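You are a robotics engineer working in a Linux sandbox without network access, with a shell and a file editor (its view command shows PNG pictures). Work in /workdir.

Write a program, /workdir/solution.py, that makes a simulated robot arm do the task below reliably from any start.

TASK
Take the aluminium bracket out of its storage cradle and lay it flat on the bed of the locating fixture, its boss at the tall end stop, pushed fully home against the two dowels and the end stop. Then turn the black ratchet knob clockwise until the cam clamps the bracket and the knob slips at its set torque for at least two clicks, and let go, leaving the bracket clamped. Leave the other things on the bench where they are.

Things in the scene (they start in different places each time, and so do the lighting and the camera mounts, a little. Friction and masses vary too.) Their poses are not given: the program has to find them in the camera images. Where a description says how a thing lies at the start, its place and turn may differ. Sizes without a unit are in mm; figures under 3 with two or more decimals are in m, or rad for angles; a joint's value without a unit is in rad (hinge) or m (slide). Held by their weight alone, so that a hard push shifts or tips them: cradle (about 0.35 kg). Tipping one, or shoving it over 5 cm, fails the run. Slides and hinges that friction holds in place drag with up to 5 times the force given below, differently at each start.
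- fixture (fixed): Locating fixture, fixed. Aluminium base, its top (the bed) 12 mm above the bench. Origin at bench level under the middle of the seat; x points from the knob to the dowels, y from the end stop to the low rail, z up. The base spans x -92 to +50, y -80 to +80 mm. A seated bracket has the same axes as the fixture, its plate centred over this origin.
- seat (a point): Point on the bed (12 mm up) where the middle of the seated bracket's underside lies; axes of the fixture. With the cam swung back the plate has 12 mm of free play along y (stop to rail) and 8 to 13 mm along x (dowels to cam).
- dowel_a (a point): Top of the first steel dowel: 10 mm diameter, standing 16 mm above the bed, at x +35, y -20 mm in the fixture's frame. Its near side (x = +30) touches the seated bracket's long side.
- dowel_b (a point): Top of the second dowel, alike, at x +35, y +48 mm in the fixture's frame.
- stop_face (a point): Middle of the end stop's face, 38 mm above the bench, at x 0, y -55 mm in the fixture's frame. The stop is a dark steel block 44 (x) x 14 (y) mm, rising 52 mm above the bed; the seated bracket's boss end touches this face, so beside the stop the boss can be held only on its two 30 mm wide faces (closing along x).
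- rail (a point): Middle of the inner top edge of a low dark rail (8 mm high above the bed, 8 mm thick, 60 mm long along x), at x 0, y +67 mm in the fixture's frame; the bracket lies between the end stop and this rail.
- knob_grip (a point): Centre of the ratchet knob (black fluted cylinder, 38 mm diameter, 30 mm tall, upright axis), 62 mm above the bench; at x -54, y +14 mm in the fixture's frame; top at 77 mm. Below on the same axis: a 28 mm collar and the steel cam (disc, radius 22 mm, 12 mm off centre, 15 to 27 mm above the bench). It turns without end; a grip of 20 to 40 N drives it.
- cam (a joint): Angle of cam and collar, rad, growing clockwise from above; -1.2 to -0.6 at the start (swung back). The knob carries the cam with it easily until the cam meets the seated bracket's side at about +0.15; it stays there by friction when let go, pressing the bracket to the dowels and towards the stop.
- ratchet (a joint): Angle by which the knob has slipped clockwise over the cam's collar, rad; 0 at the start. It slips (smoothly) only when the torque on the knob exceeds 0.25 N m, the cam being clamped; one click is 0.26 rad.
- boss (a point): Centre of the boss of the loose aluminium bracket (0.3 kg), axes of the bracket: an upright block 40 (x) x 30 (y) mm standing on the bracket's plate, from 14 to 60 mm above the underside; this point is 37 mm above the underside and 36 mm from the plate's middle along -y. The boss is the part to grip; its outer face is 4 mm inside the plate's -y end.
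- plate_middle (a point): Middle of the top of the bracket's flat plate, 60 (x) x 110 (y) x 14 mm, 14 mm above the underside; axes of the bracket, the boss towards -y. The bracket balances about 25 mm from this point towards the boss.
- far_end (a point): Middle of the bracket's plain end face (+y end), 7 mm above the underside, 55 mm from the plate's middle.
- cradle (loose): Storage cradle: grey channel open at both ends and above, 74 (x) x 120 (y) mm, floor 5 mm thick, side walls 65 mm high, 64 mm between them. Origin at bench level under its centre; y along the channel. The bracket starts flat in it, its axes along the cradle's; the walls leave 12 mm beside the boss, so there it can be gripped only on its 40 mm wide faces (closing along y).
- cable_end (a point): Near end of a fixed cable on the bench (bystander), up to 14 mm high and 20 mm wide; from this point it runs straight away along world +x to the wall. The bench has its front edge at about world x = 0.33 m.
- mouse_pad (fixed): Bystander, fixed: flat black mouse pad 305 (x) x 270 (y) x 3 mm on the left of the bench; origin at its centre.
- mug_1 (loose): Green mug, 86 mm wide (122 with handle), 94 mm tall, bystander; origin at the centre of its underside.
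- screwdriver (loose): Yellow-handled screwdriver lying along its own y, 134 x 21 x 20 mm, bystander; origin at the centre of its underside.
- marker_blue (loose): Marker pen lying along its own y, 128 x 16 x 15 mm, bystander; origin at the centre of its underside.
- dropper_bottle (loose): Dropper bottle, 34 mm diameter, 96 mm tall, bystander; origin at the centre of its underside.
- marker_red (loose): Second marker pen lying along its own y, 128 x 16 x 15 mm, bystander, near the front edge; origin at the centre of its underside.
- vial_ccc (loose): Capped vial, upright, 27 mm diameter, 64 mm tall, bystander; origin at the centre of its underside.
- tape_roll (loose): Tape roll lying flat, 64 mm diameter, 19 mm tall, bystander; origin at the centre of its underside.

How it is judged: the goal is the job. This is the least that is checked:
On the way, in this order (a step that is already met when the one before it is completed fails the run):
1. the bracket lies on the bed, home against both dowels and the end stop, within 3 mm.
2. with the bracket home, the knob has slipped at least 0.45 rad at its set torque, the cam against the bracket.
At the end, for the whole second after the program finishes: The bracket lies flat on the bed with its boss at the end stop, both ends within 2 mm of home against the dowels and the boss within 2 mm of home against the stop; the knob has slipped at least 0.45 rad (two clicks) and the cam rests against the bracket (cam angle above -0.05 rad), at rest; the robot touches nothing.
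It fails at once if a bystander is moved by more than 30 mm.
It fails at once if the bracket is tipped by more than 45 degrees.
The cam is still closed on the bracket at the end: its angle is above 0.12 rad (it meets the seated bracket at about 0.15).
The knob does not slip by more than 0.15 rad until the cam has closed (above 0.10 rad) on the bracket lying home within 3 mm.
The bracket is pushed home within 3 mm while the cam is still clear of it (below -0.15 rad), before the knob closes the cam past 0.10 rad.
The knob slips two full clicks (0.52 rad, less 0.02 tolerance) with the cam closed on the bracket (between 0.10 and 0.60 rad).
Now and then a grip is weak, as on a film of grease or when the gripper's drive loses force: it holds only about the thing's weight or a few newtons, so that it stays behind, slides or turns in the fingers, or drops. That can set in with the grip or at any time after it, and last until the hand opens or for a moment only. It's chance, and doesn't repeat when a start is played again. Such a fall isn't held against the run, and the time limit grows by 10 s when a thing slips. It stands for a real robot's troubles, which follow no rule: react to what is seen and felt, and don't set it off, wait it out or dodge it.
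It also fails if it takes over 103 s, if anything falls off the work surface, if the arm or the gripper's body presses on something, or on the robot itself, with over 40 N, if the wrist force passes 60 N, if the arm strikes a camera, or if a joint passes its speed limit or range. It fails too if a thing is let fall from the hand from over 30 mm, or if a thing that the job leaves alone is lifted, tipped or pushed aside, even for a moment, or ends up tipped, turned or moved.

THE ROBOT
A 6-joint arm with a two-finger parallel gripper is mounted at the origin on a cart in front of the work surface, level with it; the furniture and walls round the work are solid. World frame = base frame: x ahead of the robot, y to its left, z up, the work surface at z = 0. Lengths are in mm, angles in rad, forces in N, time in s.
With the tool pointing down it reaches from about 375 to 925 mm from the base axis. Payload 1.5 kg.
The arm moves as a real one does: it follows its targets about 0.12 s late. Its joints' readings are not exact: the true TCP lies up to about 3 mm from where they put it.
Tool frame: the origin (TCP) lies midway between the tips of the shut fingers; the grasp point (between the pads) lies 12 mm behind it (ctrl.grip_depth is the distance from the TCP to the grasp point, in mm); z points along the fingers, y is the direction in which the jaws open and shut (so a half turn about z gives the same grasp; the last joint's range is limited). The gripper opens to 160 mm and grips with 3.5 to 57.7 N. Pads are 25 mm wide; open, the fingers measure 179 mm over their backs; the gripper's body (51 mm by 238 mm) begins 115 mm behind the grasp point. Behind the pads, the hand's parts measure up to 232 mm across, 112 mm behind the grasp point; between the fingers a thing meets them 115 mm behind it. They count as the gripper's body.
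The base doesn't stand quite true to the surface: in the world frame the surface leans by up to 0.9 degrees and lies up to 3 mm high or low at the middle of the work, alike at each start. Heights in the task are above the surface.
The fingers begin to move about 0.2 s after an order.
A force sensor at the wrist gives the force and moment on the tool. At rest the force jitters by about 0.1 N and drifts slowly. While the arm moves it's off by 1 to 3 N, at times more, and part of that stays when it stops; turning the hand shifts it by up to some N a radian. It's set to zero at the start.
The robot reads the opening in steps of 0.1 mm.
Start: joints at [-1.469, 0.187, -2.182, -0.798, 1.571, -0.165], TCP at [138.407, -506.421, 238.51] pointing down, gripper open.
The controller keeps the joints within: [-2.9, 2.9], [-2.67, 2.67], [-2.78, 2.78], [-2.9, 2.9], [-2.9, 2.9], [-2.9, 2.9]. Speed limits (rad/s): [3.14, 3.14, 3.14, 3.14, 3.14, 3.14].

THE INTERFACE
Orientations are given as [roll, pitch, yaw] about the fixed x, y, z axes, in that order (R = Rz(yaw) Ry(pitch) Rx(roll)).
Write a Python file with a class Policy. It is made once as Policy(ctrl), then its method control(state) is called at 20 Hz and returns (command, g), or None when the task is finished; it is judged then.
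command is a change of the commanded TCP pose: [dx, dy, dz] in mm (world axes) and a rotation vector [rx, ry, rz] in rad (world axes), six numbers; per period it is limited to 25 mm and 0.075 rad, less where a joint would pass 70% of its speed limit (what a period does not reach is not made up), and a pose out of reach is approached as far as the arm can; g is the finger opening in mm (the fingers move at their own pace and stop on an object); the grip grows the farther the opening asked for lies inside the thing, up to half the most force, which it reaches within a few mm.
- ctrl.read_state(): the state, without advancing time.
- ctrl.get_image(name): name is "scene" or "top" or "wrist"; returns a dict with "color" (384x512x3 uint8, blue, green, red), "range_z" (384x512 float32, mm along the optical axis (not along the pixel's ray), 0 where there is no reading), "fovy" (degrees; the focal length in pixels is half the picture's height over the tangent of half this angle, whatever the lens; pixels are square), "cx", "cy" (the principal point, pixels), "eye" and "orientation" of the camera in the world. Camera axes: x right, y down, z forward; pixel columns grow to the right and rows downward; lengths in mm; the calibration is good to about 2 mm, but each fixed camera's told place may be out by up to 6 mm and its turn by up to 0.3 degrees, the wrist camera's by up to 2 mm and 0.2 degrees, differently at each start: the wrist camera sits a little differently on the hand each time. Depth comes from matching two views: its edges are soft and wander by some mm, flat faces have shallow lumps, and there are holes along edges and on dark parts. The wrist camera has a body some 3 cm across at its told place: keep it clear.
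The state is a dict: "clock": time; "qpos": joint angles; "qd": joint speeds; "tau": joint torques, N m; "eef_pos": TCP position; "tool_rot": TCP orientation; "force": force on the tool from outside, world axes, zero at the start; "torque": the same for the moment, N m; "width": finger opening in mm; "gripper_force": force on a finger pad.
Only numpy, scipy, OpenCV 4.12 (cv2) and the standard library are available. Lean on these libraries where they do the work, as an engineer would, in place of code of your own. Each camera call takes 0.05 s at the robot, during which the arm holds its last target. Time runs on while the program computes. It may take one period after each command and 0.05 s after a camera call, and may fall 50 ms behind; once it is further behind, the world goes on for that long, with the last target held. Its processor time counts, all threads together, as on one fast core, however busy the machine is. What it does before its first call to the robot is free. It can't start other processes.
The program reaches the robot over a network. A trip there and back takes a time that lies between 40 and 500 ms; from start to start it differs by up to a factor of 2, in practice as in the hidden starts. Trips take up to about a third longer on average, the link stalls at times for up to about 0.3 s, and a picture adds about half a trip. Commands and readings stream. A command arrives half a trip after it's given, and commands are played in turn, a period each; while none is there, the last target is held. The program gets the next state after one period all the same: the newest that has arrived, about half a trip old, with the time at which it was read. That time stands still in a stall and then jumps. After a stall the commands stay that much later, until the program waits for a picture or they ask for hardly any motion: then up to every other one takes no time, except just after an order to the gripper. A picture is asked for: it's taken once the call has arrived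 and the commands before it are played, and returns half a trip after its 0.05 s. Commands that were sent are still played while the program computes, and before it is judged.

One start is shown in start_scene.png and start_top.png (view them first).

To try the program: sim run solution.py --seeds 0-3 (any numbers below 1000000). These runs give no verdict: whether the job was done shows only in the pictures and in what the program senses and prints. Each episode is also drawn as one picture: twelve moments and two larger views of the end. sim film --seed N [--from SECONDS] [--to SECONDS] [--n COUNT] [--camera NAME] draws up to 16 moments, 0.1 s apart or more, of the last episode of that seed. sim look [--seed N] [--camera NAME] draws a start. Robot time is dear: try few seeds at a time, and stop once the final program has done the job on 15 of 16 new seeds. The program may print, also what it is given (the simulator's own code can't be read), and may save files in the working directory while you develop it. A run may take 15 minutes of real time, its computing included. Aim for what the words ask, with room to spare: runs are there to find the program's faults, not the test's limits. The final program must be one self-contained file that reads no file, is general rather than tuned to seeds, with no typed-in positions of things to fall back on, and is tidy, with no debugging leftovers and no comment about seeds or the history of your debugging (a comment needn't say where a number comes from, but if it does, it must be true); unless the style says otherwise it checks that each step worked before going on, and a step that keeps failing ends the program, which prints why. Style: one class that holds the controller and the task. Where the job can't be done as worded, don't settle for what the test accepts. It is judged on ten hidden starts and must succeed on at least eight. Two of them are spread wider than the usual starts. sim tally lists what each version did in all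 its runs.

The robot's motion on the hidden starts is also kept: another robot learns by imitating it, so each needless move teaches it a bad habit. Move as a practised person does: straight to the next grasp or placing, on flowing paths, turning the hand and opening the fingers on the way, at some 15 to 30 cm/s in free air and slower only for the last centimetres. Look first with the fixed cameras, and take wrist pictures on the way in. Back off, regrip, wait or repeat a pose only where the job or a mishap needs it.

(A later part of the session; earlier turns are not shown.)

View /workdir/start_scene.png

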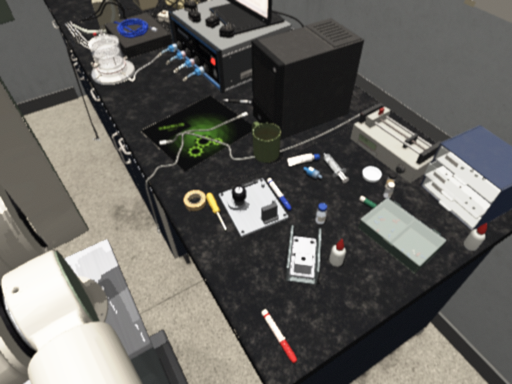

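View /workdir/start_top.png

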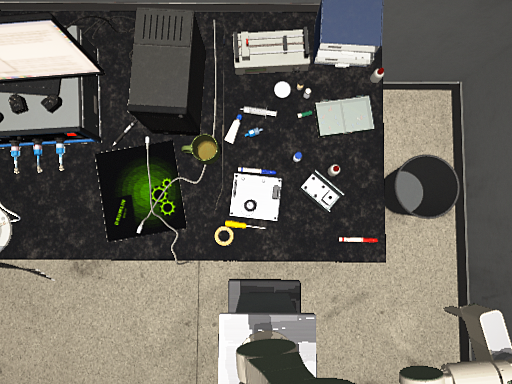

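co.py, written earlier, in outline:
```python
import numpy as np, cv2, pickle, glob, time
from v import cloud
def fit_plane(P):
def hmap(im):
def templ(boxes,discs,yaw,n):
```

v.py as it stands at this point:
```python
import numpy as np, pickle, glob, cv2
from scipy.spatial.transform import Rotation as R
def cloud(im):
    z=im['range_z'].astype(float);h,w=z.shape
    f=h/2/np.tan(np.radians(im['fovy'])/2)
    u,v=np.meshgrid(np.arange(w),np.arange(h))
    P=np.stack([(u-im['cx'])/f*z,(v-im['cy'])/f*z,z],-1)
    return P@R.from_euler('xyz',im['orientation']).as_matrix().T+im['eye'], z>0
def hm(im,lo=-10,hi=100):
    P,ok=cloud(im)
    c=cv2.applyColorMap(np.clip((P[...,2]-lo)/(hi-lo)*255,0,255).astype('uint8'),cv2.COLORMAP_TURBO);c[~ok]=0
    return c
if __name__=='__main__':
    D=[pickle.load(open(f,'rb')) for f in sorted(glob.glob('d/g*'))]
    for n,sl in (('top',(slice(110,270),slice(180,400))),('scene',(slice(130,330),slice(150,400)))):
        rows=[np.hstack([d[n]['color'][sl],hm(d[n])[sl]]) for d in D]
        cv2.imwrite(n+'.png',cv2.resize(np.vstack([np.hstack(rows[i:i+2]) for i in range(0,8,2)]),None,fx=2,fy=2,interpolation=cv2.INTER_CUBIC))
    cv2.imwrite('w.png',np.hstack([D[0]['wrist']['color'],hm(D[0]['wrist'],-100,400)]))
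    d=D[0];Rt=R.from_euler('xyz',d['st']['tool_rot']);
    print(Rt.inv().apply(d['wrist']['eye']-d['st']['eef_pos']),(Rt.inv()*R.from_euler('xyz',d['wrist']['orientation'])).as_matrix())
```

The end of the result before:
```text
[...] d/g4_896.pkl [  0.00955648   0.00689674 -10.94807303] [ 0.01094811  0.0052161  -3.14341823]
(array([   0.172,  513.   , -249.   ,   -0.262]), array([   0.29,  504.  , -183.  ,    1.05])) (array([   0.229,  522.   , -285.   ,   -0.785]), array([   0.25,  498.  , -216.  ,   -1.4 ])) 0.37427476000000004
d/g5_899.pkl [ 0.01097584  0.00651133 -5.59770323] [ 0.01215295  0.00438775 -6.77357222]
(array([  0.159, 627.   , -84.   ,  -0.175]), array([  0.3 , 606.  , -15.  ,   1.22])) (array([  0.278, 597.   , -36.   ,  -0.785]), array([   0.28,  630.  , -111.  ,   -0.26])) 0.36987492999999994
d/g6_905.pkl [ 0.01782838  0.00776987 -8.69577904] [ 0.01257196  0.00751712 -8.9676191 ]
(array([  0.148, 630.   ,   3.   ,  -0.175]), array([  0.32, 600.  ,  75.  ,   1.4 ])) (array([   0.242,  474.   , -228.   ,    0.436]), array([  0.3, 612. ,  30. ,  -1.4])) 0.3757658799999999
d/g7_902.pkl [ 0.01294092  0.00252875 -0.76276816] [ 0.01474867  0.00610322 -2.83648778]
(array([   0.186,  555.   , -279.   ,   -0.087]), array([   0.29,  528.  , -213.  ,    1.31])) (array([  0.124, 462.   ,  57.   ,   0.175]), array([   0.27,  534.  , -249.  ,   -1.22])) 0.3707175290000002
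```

```bash
cd /workdir; cat > co2.py <<'E'
from co import *
np.set_printoptions(suppress=True)
rows=[]
for f in sorted(glob.glob('d/g*')):
    d=pickle.load(open(f,'rb'))
    H,c=hmap(d['top']);H2,_=hmap(d['scene'])
    b,_=find(H,FIX,[(-54,14,19,77)],44)
    X,Y=np.meshgrid(X0+CELL*np.arange(NX)-b[1],Y0+CELL*np.arange(NY)-b[2],indexing='ij')
    x=np.cos(b[3])*X+np.sin(b[3])*Y;y=-np.sin(b[3])*X+np.cos(b[3])*Y
    Hm=H.copy();Hm[(x>-95)&(x<53)&(abs(y)<83)]=0
    r=find(Hm,CR,[],28);print(r)
    i,j=int((r[0][1]-X0)/3),int((r[0][2]-Y0)/3);k,l=int((b[1]-X0)/3),int((b[2]-Y0)/3)
    rows.append(np.vstack([H[i-36:i+37,j-36:j+37],H2[i-36:i+37,j-36:j+37],templ(CR,[],r[0][3],36)[0],H[k-36:k+37,l-36:l+37],H2[k-36:k+37,l-36:l+37]]))
cv2.imwrite('w.png',cv2.resize(cv2.applyColorMap((np.hstack(rows)*2.8).astype('u1'),cv2.COLORMAP_TURBO),None,fx=3,fy=3,interpolation=0))
E
python3 co2.py
```

View /workdir/w.png

```text
(array([  0.242, 591.   ,  33.   ,  -0.785]), array([  0.41, 576.  ,  42.  ,  -0.26]))
(array([   0.29 ,  606.   , -156.   ,   -0.262]), array([   0.46,  588.  , -222.  ,    2.88]))
(array([  0.229, 618.   ,   0.   ,   0.611]), array([  0.44, 657.  , -54.  ,  -2.53]))
(array([   0.377,  522.   , -267.   ,   -0.698]), array([   0.44,  570.  , -279.  ,    0.79]))
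(array([  0.282, 609.   , -96.   ,  -0.262]), array([  0.44, 666.  , -57.  ,   0.79]))
(array([   0.424,  579.   , -294.   ,   -1.047]), array([   0.45,  657.  , -309.  ,   -0.79]))
(array([   0.242,  474.   , -228.   ,    0.436]), array([   0.41,  501.  , -291.  ,   -2.71]))
(array([  0.124, 462.   ,  57.   ,   0.175]), array([  0.37, 438.  ,  48.  ,   0.79]))
```

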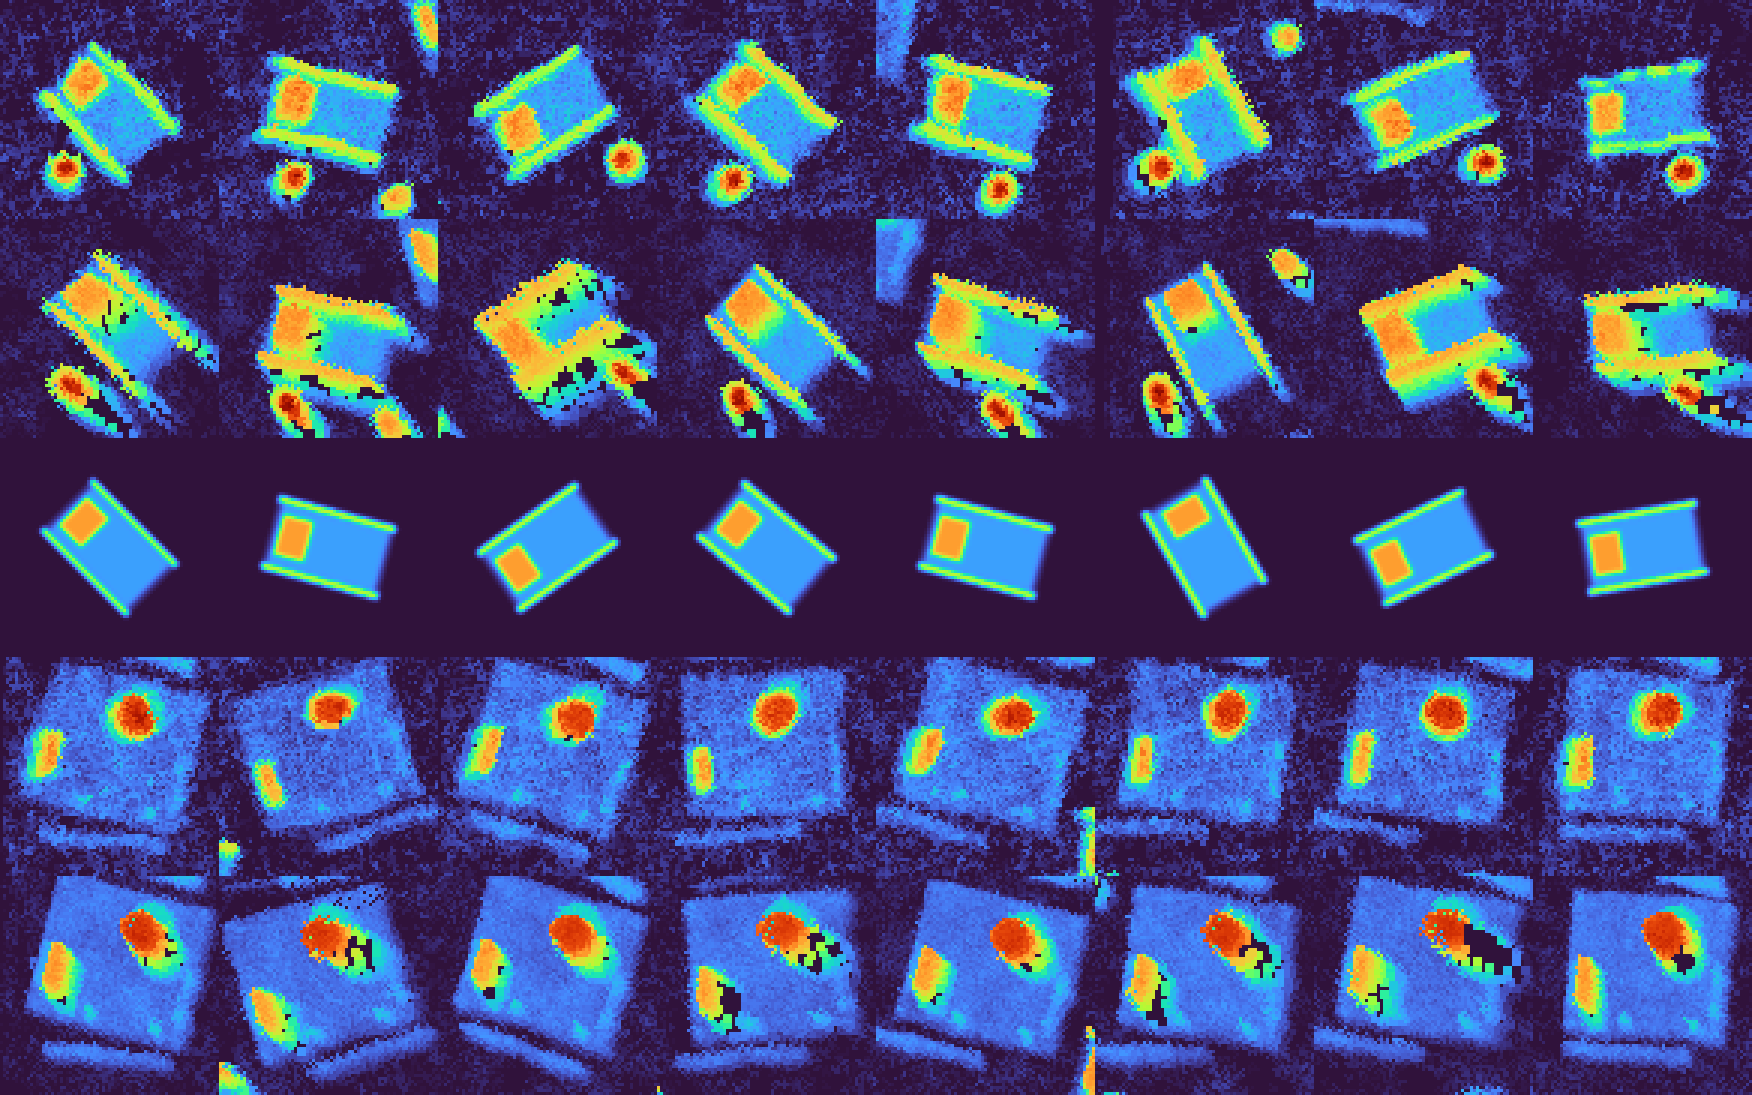

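```bash
cd /workdir; cat > e1.py <<'E'
import numpy as np, pickle
from scipy.spatial.transform import Rotation as R
def down(y): return R.from_euler('xyz',[np.pi,0,y])
class Policy:
    def __init__(s, ctrl):
        s.c=ctrl;s.gen=s.run();s.log=[];s.ims=[];s.g=160
    def control(s, st):
        s.st=st
        r=next(s.gen,None)
        s.log.append((st,s.p.copy(),s.r.as_euler('xyz'),s.g))
        if r is None: pickle.dump((s.log,s.ims),open('/workdir/d/e1.pkl','wb'))
        return r
    def go(s,p,yaw,T):
        p0,r0=s.p.copy(),s.r;rv=(down(yaw)*r0.inv()).as_rotvec();n=int(T*20);u0=0
        for k in range(1,n+1):
            t=k/n;u=t*t*(3-2*t);d=(np.array(p)-p0)*(u-u0);s.p=s.p+d;s.r=R.from_rotvec(rv*(u-u0))*s.r
            yield np.r_[d,rv*(u-u0)],s.g
            u0=u
    def wait(s,n):
        for _ in range(n): yield np.zeros(6),s.g
    def pic(s,n='wrist'):
        s.ims.append((n,s.c.get_image(n),s.st,s.p.copy()))
    def run(s):
        s.p=np.array(s.st['eef_pos']);s.r=R.from_euler('xyz',s.st['tool_rot'])
        yield from s.wait(5)
        s.g=60
        yield from s.go([550,-280,140],-.175,2.5); s.pic()
        yield from s.wait(20); s.pic()
        yield from s.go([566,8,140],-.785,2); s.pic()
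        yield from s.wait(20); s.pic()
        yield from s.go([566,8,95],-.785,1); 
        yield from s.wait(20); s.pic();s.pic('scene')
        s.g=30
        yield from s.go([566,8,130],-.785,1); 
        yield from s.go([558,-311,130],-.175,2)
        yield from s.go([558,-311,95],-.175,1)
        yield from s.wait(20); s.pic();s.pic('scene')
        yield from s.go([558,-311,95],1.396,2)
        yield from s.wait(20); s.pic();s.pic('scene')
E
sim run e1.py --seeds 0; cat > a1.py <<'E'
from v import *
np.set_printoptions(suppress=True,precision=3,linewidth=200)
log,ims=pickle.load(open('d/e1.pkl','rb'))
for k,(st,p,r,g) in enumerate(log):
    if k%4==0: print(k,round(st['clock'],2),p.round(1),(st['eef_pos']-p).round(2),(R.from_euler('xyz',st['tool_rot'])*R.from_euler('xyz',r).inv()).as_rotvec(),st['force'].round(1),st['torque'],g,st['width'])
W=[i[1] for i in ims if i[0]=='wrist']
for w in W: print(w['eye'],w['orientation'])
W=[W[i] for i in (0,1,3,4,5,6)]
cv2.imwrite('w.png',cv2.resize(np.vstack([np.hstack([w['color'] for w in W[:2]]),np.hstack([w['color'] for w in W[2:4]]),np.hstack([w['color'] for w in W[4:]])]),None,fx=1.7,fy=1.7,interpolation=cv2.INTER_CUBIC))
cv2.imwrite('w2.png',np.vstack([np.hstack([hm(w) for w in W[:3]]),np.hstack([hm(w) for w in W[3:]]),np.hstack([i[1]['color'] for i in ims if i[0]=='scene'])]))
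E
python3 a1.py
```

View /workdir/w.png

View /workdir/w2.png

```text
seed 0: ran (20.39 s)
  peaks (forces smoothed over 0.04 s; joint_speed as a share of its limit): {'wrist_N': 0.9, 'joint_speed': 0.37}
seed 0 drawn, picture: /workdir/pics/film_9_0.png
1 run
0 0.0 [ 137.9 -500.6  233.7] [0. 0. 0.] [0. 0. 0.] [0. 0. 0.] [-0.    -0.001  0.001] 160 160.00799999999998
4 0.14 [ 137.9 -500.6  233.7] [ 0.    0.01 -0.  ] [ 0. -0. -0.] [ 0.2  0.  -0.1] [-0.017 -0.008  0.009] 160 160.00799999999998
8 0.35 [ 145.4 -496.6  232. ] [-7.48 -3.99  1.75] [ 0.     0.    -0.021] [ 0.1  0.1 -0.1] [-0.004  0.    -0.019] 60 160.00799999999998
12 0.55 [ 166.2 -485.4  227.3] [-26.48 -15.69   7.22] [-0.003  0.    -0.072] [-0.8 -0.  -0.8] [ 0.01   0.045 -0.015] 60 157.635
16 0.72 [ 197.7 -468.6  220.1] [-46.43 -30.17  14.92] [-0.011 -0.001 -0.128] [-1.  -0.5 -0.1] [-0.005  0.05   0.017] 60 128.029
20 0.93 [ 237.5 -447.3  211.1] [-58.46 -37.3   18.71] [-0.012 -0.003 -0.162] [-0.8 -0.4 -0.8] [-0.021  0.029  0.001] 60 84.185
24 1.13 [ 283.  -422.9  200.7] [-68.71 -42.75  20.99] [-0.011 -0.004 -0.19 ] [-0.4  0.4 -0.4] [ 0.008  0.058 -0.003] 60 60.681
28 1.32 [ 331.6 -396.9  189.7] [-76.87 -47.18  22.92] [-0.01  -0.005 -0.212] [-1.4 -0.  -0.3] [ 0.002  0.048 -0.001] 60 60.003
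32 1.55 [ 380.9 -370.5  178.5] [-73.4  -44.88  21.8 ] [-0.009 -0.007 -0.202] [-0.9  0.4  0.2] [0.018 0.046 0.014] 60 60.003
36 1.74 [ 428.2 -345.2  167.7] [-73.97 -44.44  21.27] [-0.006 -0.007 -0.203] [-0.5  0.2  0. ] [0.024 0.03  0.009] 60 60.003
40 1.94 [ 471.2 -322.2  157.9] [-68.35 -41.28  19.73] [-0.005 -0.008 -0.187] [-0.  -0.  -0.5] [ 0.043  0.04  -0.005] 60 60.003
44 2.15 [ 507.1 -302.9  149.7] [-57.01 -34.97  16.79] [-0.004 -0.009 -0.155] [-1.5  0.5 -0.6] [ 0.021  0.037 -0.   ] 60 60.003
48 2.35 [ 533.6 -288.8  143.7] [-43.66 -27.76  13.55] [-0.003 -0.01  -0.119] [-0.9 -0.2 -0.6] [ 0.008  0.054 -0.005] 60 60.003
52 2.52 [ 548.1 -281.   140.4] [-29.78 -20.59  10.5 ] [-0.003 -0.011 -0.081] [-1.6 -0.2 -0.3] [0.044 0.034 0.012] 60 60.003
56 2.99 [ 550. -280.  140.] [ 0.07 -6.    4.74] [-0.005 -0.013 -0.001] [-1.2 -0.3 -0.3] [ 0.033  0.051 -0.001] 60 60.003
60 3.19 [ 550. -280.  140.] [ 0.12 -6.12  4.82] [-0.005 -0.013 -0.001] [-1.1 -0.5 -0.4] [0.018 0.058 0.006] 60 60.003
64 3.39 [ 550. -280.  140.] [ 0.32 -6.16  4.95] [-0.005 -0.013 -0.001] [-1.2 -0.4 -0.1] [0.01  0.088 0.018] 60 60.003
68 3.59 [ 550. -280.  140.] [ 0.5  -5.94  4.99] [-0.005 -0.013 -0.   ] [-1.5 -0.1 -0.2] [0.012 0.061 0.001] 60 60.003
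72 3.79 [ 550. -280.  140.] [ 0.49 -5.86  4.83] [-0.005 -0.013 -0.   ] [-1.4 -0.3 -0.2] [0.004 0.069 0.015] 60 60.003
76 4.24 [ 550.1 -277.9  140. ] [ 0.37 -7.93  4.8 ] [-0.005 -0.013  0.004] [-1.5 -0.3 -0.1] [0.019 0.082 0.007] 60 60.003
80 4.44 [ 551.  -262.5  140. ] [ -0.35 -23.08   4.81] [-0.005 -0.013  0.035] [-1.4 -0.8 -0.2] [-0.017  0.083  0.01 ] 60 60.003
84 4.64 [ 552.5 -235.   140. ] [ -1.56 -40.43   4.13] [-0.005 -0.012  0.071] [-1.  -1.2 -0.5] [-0.06   0.073  0.003] 60 60.003
88 4.83 [ 554.5 -198.9  140. ] [ -2.18 -55.22   4.56] [-0.006 -0.012  0.104] [-1.2 -0.9 -0.5] [-0.018  0.08   0.028] 60 60.003
92 5.03 [ 556.8 -157.5  140. ] [ -2.69 -66.1    4.73] [-0.007 -0.012  0.127] [-1.  -0.8 -0.3] [-0.012  0.068 -0.007] 60 60.003
96 5.23 [ 559.2 -114.5  140. ] [ -2.69 -68.3    4.91] [-0.008 -0.011  0.133] [-0.8 -1.  -0.4] [0.004 0.065 0.014] 60 60.003
100 5.44 [561.5 -73.1 140. ] [ -2.45 -65.15   5.06] [-0.009 -0.011  0.127] [-1.3 -0.2  0.2] [0.009 0.056 0.007] 60 60.003
104 5.64 [563.5 -37.  140. ] [ -2.07 -58.79   5.15] [-0.01  -0.01   0.114] [-1.6 -0.1 -0.2] [ 0.028  0.043 -0.01 ] 60 60.003
108 5.83 [565.   -9.5 140. ] [ -1.63 -50.47   5.2 ] [-0.01  -0.01   0.097] [-0.6 -0.4 -0. ] [ 0.051  0.042 -0.001] 60 60.003
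112 6.03 [565.9   5.9 140. ] [ -0.52 -32.88   5.39] [-0.011 -0.01   0.062] [-0.5  0.3  0. ] [0.072 0.033 0.003] 60 60.003
116 6.47 [566.   8. 140.] [ 0.66 -5.78  5.49] [-0.012 -0.009  0.001] [-0.9  0.3  0.1] [ 0.05   0.038 -0.01 ] 60 60.003
120 6.67 [566.   8. 140.] [ 0.49 -5.88  4.96] [-0.012 -0.008 -0.   ] [-0.7 -0.1 -0.2] [0.03  0.041 0.007] 60 60.003
124 6.88 [566.   8. 140.] [ 0.49 -5.8   4.84] [-0.012 -0.008 -0.   ] [-0.9  0.3 -0.2] [0.044 0.044 0.006] 60 60.003
128 7.08 [566.   8. 140.] [ 0.49 -5.84  4.82] [-0.012 -0.008 -0.   ] [-0.7  0.2 -0.3] [ 0.049  0.053 -0.002] 60 60.003
132 7.26 [566.   8. 140.] [ 0.49 -5.83  4.81] [-0.012 -0.008 -0.   ] [-1.   0.2 -0.2] [ 0.046  0.032 -0.002] 60 60.003
136 7.7 [566.    8.  138.7] [ 0.49 -5.83  6.07] [-0.012 -0.008 -0.   ] [-0.8  0.1 -0.1] [0.05  0.022 0.003] 60 60.003
140 7.92 [566.    8.  130.3] [ 0.48 -5.81 14.28] [-0.012 -0.008 -0.   ] [-0.7  0.7  0.1] [ 0.051  0.035 -0.009] 60 60.003
144 8.1 [566.    8.  117.5] [ 1.59 -5.95 23.61] [-0.012 -0.01  -0.   ] [-0.3  0.4  0.7] [0.026 0.022 0.004] 60 60.003
148 8.31 [566.    8.  104.7] [ 0.57 -5.81 23.98] [-0.012 -0.008 -0.   ] [-1.  -0.1  0.1] [0.03  0.056 0.016] 60 60.003
152 8.52 [566.    8.   96.3] [ 0.42 -5.79 18.46] [-0.011 -0.007 -0.   ] [-1.   0.2 -0.2] [0.04  0.038 0.008] 60 60.003
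156 8.72 [566.   8.  95.] [ 0.32 -5.78  8.85] [-0.011 -0.007 -0.   ] [-0.6 -0.1  0. ] [0.033 0.058 0.001] 60 60.003
160 8.91 [566.   8.  95.] [ 0.33 -5.78  4.69] [-0.011 -0.007 -0.   ] [-0.8 -0.  -0.3] [ 0.039  0.048 -0.005] 60 60.003
164 9.11 [566.   8.  95.] [ 0.65 -5.81  4.94] [-0.012 -0.008 -0.   ] [-1.1 -0.2 -0.2] [ 0.031  0.061 -0.001] 60 60.003
168 9.31 [566.   8.  95.] [ 0.68 -5.81  4.99] [-0.012 -0.009 -0.   ] [-0.8 -0.2  0.1] [0.026 0.039 0.   ] 60 60.003
172 9.45 [566.   8.  95.] [ 0.57 -5.8   4.92] [-0.012 -0.008 -0.   ] [-0.9 -0.  -0.2] [0.027 0.046 0.009] 60 60.003
176 10.15 [566.   8.  96.] [ 0.58 -5.93  3.94] [-0.012 -0.008 -0.   ] [-0.8 -0.2 -0.1] [0.027 0.035 0.006] 30 60.003
180 10.37 [566.    8.  102.6] [ 0.56 -5.93 -2.64] [-0.012 -0.008 -0.   ] [-0.9 -0.2  0.1] [ 0.03   0.037 -0.005] 30 60.003
184 10.57 [566.    8.  112.5] [-0.62 -5.79 -9.18] [-0.011 -0.005 -0.   ] [-0.8 -0.3 -0.3] [0.032 0.032 0.003] 30 41.245
188 10.76 [566.    8.  122.4] [ 0.22 -5.88 -9.47] [-0.012 -0.008 -0.   ] [-1.2 -0.3  0.2] [0.035 0.047 0.021] 30 30.171
192 10.97 [566.   8. 129.] [ 0.49 -5.91 -5.06] [-0.012 -0.009 -0.   ] [-0.5  0.2 -0.3] [0.026 0.039 0.016] 30 30.057999999999996
196 11.14 [565.9   5.7 130. ] [ 0.65 -3.63  1.11] [-0.012 -0.009 -0.005] [-1.3 -0.1  0. ] [ 0.027  0.041 -0.   ] 30 29.945
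200 11.33 [565.5 -11.4 130. ] [ 1.14 13.45  4.85] [-0.011 -0.009 -0.037] [-1.   0.  -0.2] [0.024 0.054 0.024] 30 29.945
204 11.55 [564.8 -41.8 130. ] [ 1.7  35.16  4.79] [-0.011 -0.008 -0.075] [-0.7  0.9 -0.2] [0.098 0.054 0.006] 30 29.945
208 11.77 [563.7 -81.9 130. ] [ 1.77 48.38  4.75] [-0.011 -0.008 -0.103] [-0.9 -0.4 -0.2] [0.035 0.056 0.002] 30 29.945
212 11.97 [ 562.6 -127.7  130. ] [ 2.   59.45  5.15] [-0.01  -0.01  -0.124] [-0.8  0.1 -0.5] [ 0.065  0.051 -0.005] 30 29.945
216 12.16 [ 561.4 -175.3  130. ] [ 2.19 65.49  5.16] [-0.009 -0.011 -0.136] [-1.   0.5 -0.8] [0.052 0.066 0.017] 30 29.945
220 12.36 [ 560.3 -221.1  130. ] [ 2.04 64.08  5.05] [-0.008 -0.012 -0.134] [-0.5  0.6 -0.8] [0.024 0.066 0.007] 30 29.945
224 12.56 [ 559.2 -261.2  130. ] [ 1.68 56.91  4.87] [-0.007 -0.012 -0.122] [-1.3  0.8 -0.2] [0.017 0.069 0.006] 30 29.945
228 12.76 [ 558.5 -291.6  130. ] [ 1.14 43.95  4.64] [-0.006 -0.012 -0.098] [-1.5 -0.4  0.1] [0.012 0.057 0.022] 30 29.945
232 12.96 [ 558.1 -308.7  130. ] [ 0.45 25.18  4.42] [-0.005 -0.012 -0.063] [-1.1 -0.8  0.4] [-0.012  0.07   0.013] 30 29.945
236 13.15 [ 558. -311.  129.] [-0.27  3.82  5.21] [-0.005 -0.012 -0.023] [-0.8 -1.  -0.3] [-0.032  0.058  0.012] 30 29.945
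240 13.37 [ 558.  -311.   122.4] [ 0.07 -5.73 12.02] [-0.005 -0.013 -0.002] [-1.7 -0.6  0.1] [-0.022  0.076  0.009] 30 29.945
244 13.56 [ 558.  -311.   112.5] [ 0.78 -6.05 19.05] [-0.005 -0.014 -0.   ] [-1.5 -0.5  0.2] [0.003 0.064 0.009] 30 29.945
248 13.76 [ 558.  -311.   102.6] [ 0.55 -5.76 19.74] [-0.004 -0.013  0.   ] [-1.2 -0.3 -0.2] [0.02  0.062 0.015] 30 29.945
252 13.97 [ 558. -311.   96.] [ 0.47 -5.72 15.43] [-0.004 -0.013 -0.   ] [-1.9 -0.3  0.4] [0.018 0.069 0.01 ] 30 29.945
256 14.16 [ 558. -311.   95.] [ 0.39 -5.7   8.21] [-0.004 -0.013 -0.   ] [-1.3 -0.1 -0.2] [ 0.004  0.075 -0.014] 30 29.945
260 14.36 [ 558. -311.   95.] [ 0.4  -5.72  4.71] [-0.004 -0.013 -0.   ] [-1.5 -0.5 -0.4] [0.012 0.08  0.012] 30 29.945
264 14.57 [ 558. -311.   95.] [ 0.6  -5.86  4.9 ] [-0.005 -0.014 -0.   ] [-1.5 -0.6 -0.1] [0.001 0.074 0.008] 30 29.945
268 14.77 [ 558. -311.   95.] [ 0.62 -5.86  4.93] [-0.005 -0.014 -0.   ] [-1.3 -0.4 -0.2] [-0.005  0.083  0.016] 30 29.945
272 14.96 [ 558. -311.   95.] [ 0.58 -5.86  4.91] [-0.005 -0.013 -0.   ] [-1.4 -0.4 -0.1] [-0.001  0.064  0.016] 30 29.945
276 15.62 [ 558. -311.   95.] [ 0.55 -5.87  4.9 ] [-0.005 -0.013 -0.011] [-1.3 -0.4 -0.2] [0.    0.076 0.019] 30 29.945
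280 15.82 [ 558. -311.   95.] [ 0.55 -5.88  4.9 ] [-0.004 -0.014 -0.092] [-1.5 -0.6 -0.1] [-0.005  0.081  0.007] 30 29.945
284 16.01 [ 558. -311.   95.] [ 0.56 -5.87  4.9 ] [-0.004 -0.014 -0.192] [-1.6 -0.3  0.3] [0.007 0.086 0.015] 30 29.945
288 16.22 [ 558. -311.   95.] [ 0.56 -5.54  4.73] [-0.001 -0.014 -0.264] [-1.5 -0.7  0. ] [0.012 0.084 0.017] 30 29.945
292 16.4 [ 558. -311.   95.] [ 0.12 -5.23  4.27] [ 0.002 -0.013 -0.335] [-2.1 -1.2  0. ] [-0.011  0.071  0.026] 30 29.945
296 16.6 [ 558. -311.   95.] [-0.08 -5.13  3.96] [ 0.005 -0.012 -0.379] [-1.7 -1.1  0.1] [-0.015  0.078  0.021] 30 29.945
300 16.79 [ 558. -311.   95.] [-0.18 -5.02  3.7 ] [ 0.008 -0.01  -0.411] [-1.5 -1.3 -0.4] [-0.039  0.08   0.015] 30 29.945
304 17.01 [ 558. -311.   95.] [-0.26 -4.97  3.41] [ 0.01  -0.008 -0.358] [-1.4 -2.2  0.2] [-0.051  0.067  0.039] 30 29.945
308 17.21 [ 558. -311.   95.] [-0.29 -4.96  3.34] [ 0.012 -0.005 -0.289] [-1.3 -1.9 -0.3] [-0.07   0.06   0.018] 30 29.945
312 17.41 [ 558. -311.   95.] [-0.28 -4.95  3.34] [ 0.013 -0.004 -0.189] [-1.2 -2.2 -0.5] [-0.085  0.053  0.027] 30 29.945
316 17.61 [ 558. -311.   95.] [-0.27 -4.96  3.34] [ 0.014 -0.003 -0.068] [-1.2 -1.5 -0.4] [-0.067  0.061  0.017] 30 29.945
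320 17.82 [ 558. -311.   95.] [-0.23 -5.    3.43] [ 0.014 -0.003 -0.006] [-1.3 -2.  -0.1] [-0.068  0.049  0.03 ] 30 29.945
324 18.01 [ 558. -311.   95.] [ 0.39 -5.47  4.41] [ 0.013 -0.004  0.   ] [-0.9 -2.1  0.1] [-0.081  0.042  0.025] 30 29.945
328 18.23 [ 558. -311.   95.] [ 0.4  -5.79  4.7 ] [ 0.013 -0.005 -0.   ] [-0.9 -2.3 -0. ] [-0.087  0.035  0.019] 30 29.945
332 18.38 [ 558. -311.   95.] [ 0.43 -5.86  4.77] [ 0.013 -0.005 -0.   ] [-1.  -2.1 -0. ] [-0.082  0.033  0.015] 30 29.945
[ 619.905 -281.51   345.37 ] [ 2.924 -0.003 -1.752]
[ 622.615 -279.637  345.117] [ 2.925 -0.003 -1.745]
[629.054 -35.546 345.976] [ 2.925 -0.002 -2.345]
[629.165 -34.034 345.124] [ 2.925 -0.003 -2.355]
[629.179 -34.153 300.253] [ 2.925 -0.003 -2.355]
[ 630.641 -310.627  300.221] [ 2.925 -0.003 -1.745]
[ 552.267 -244.73   300.11 ] [ 2.925 -0.003 -0.174]
```

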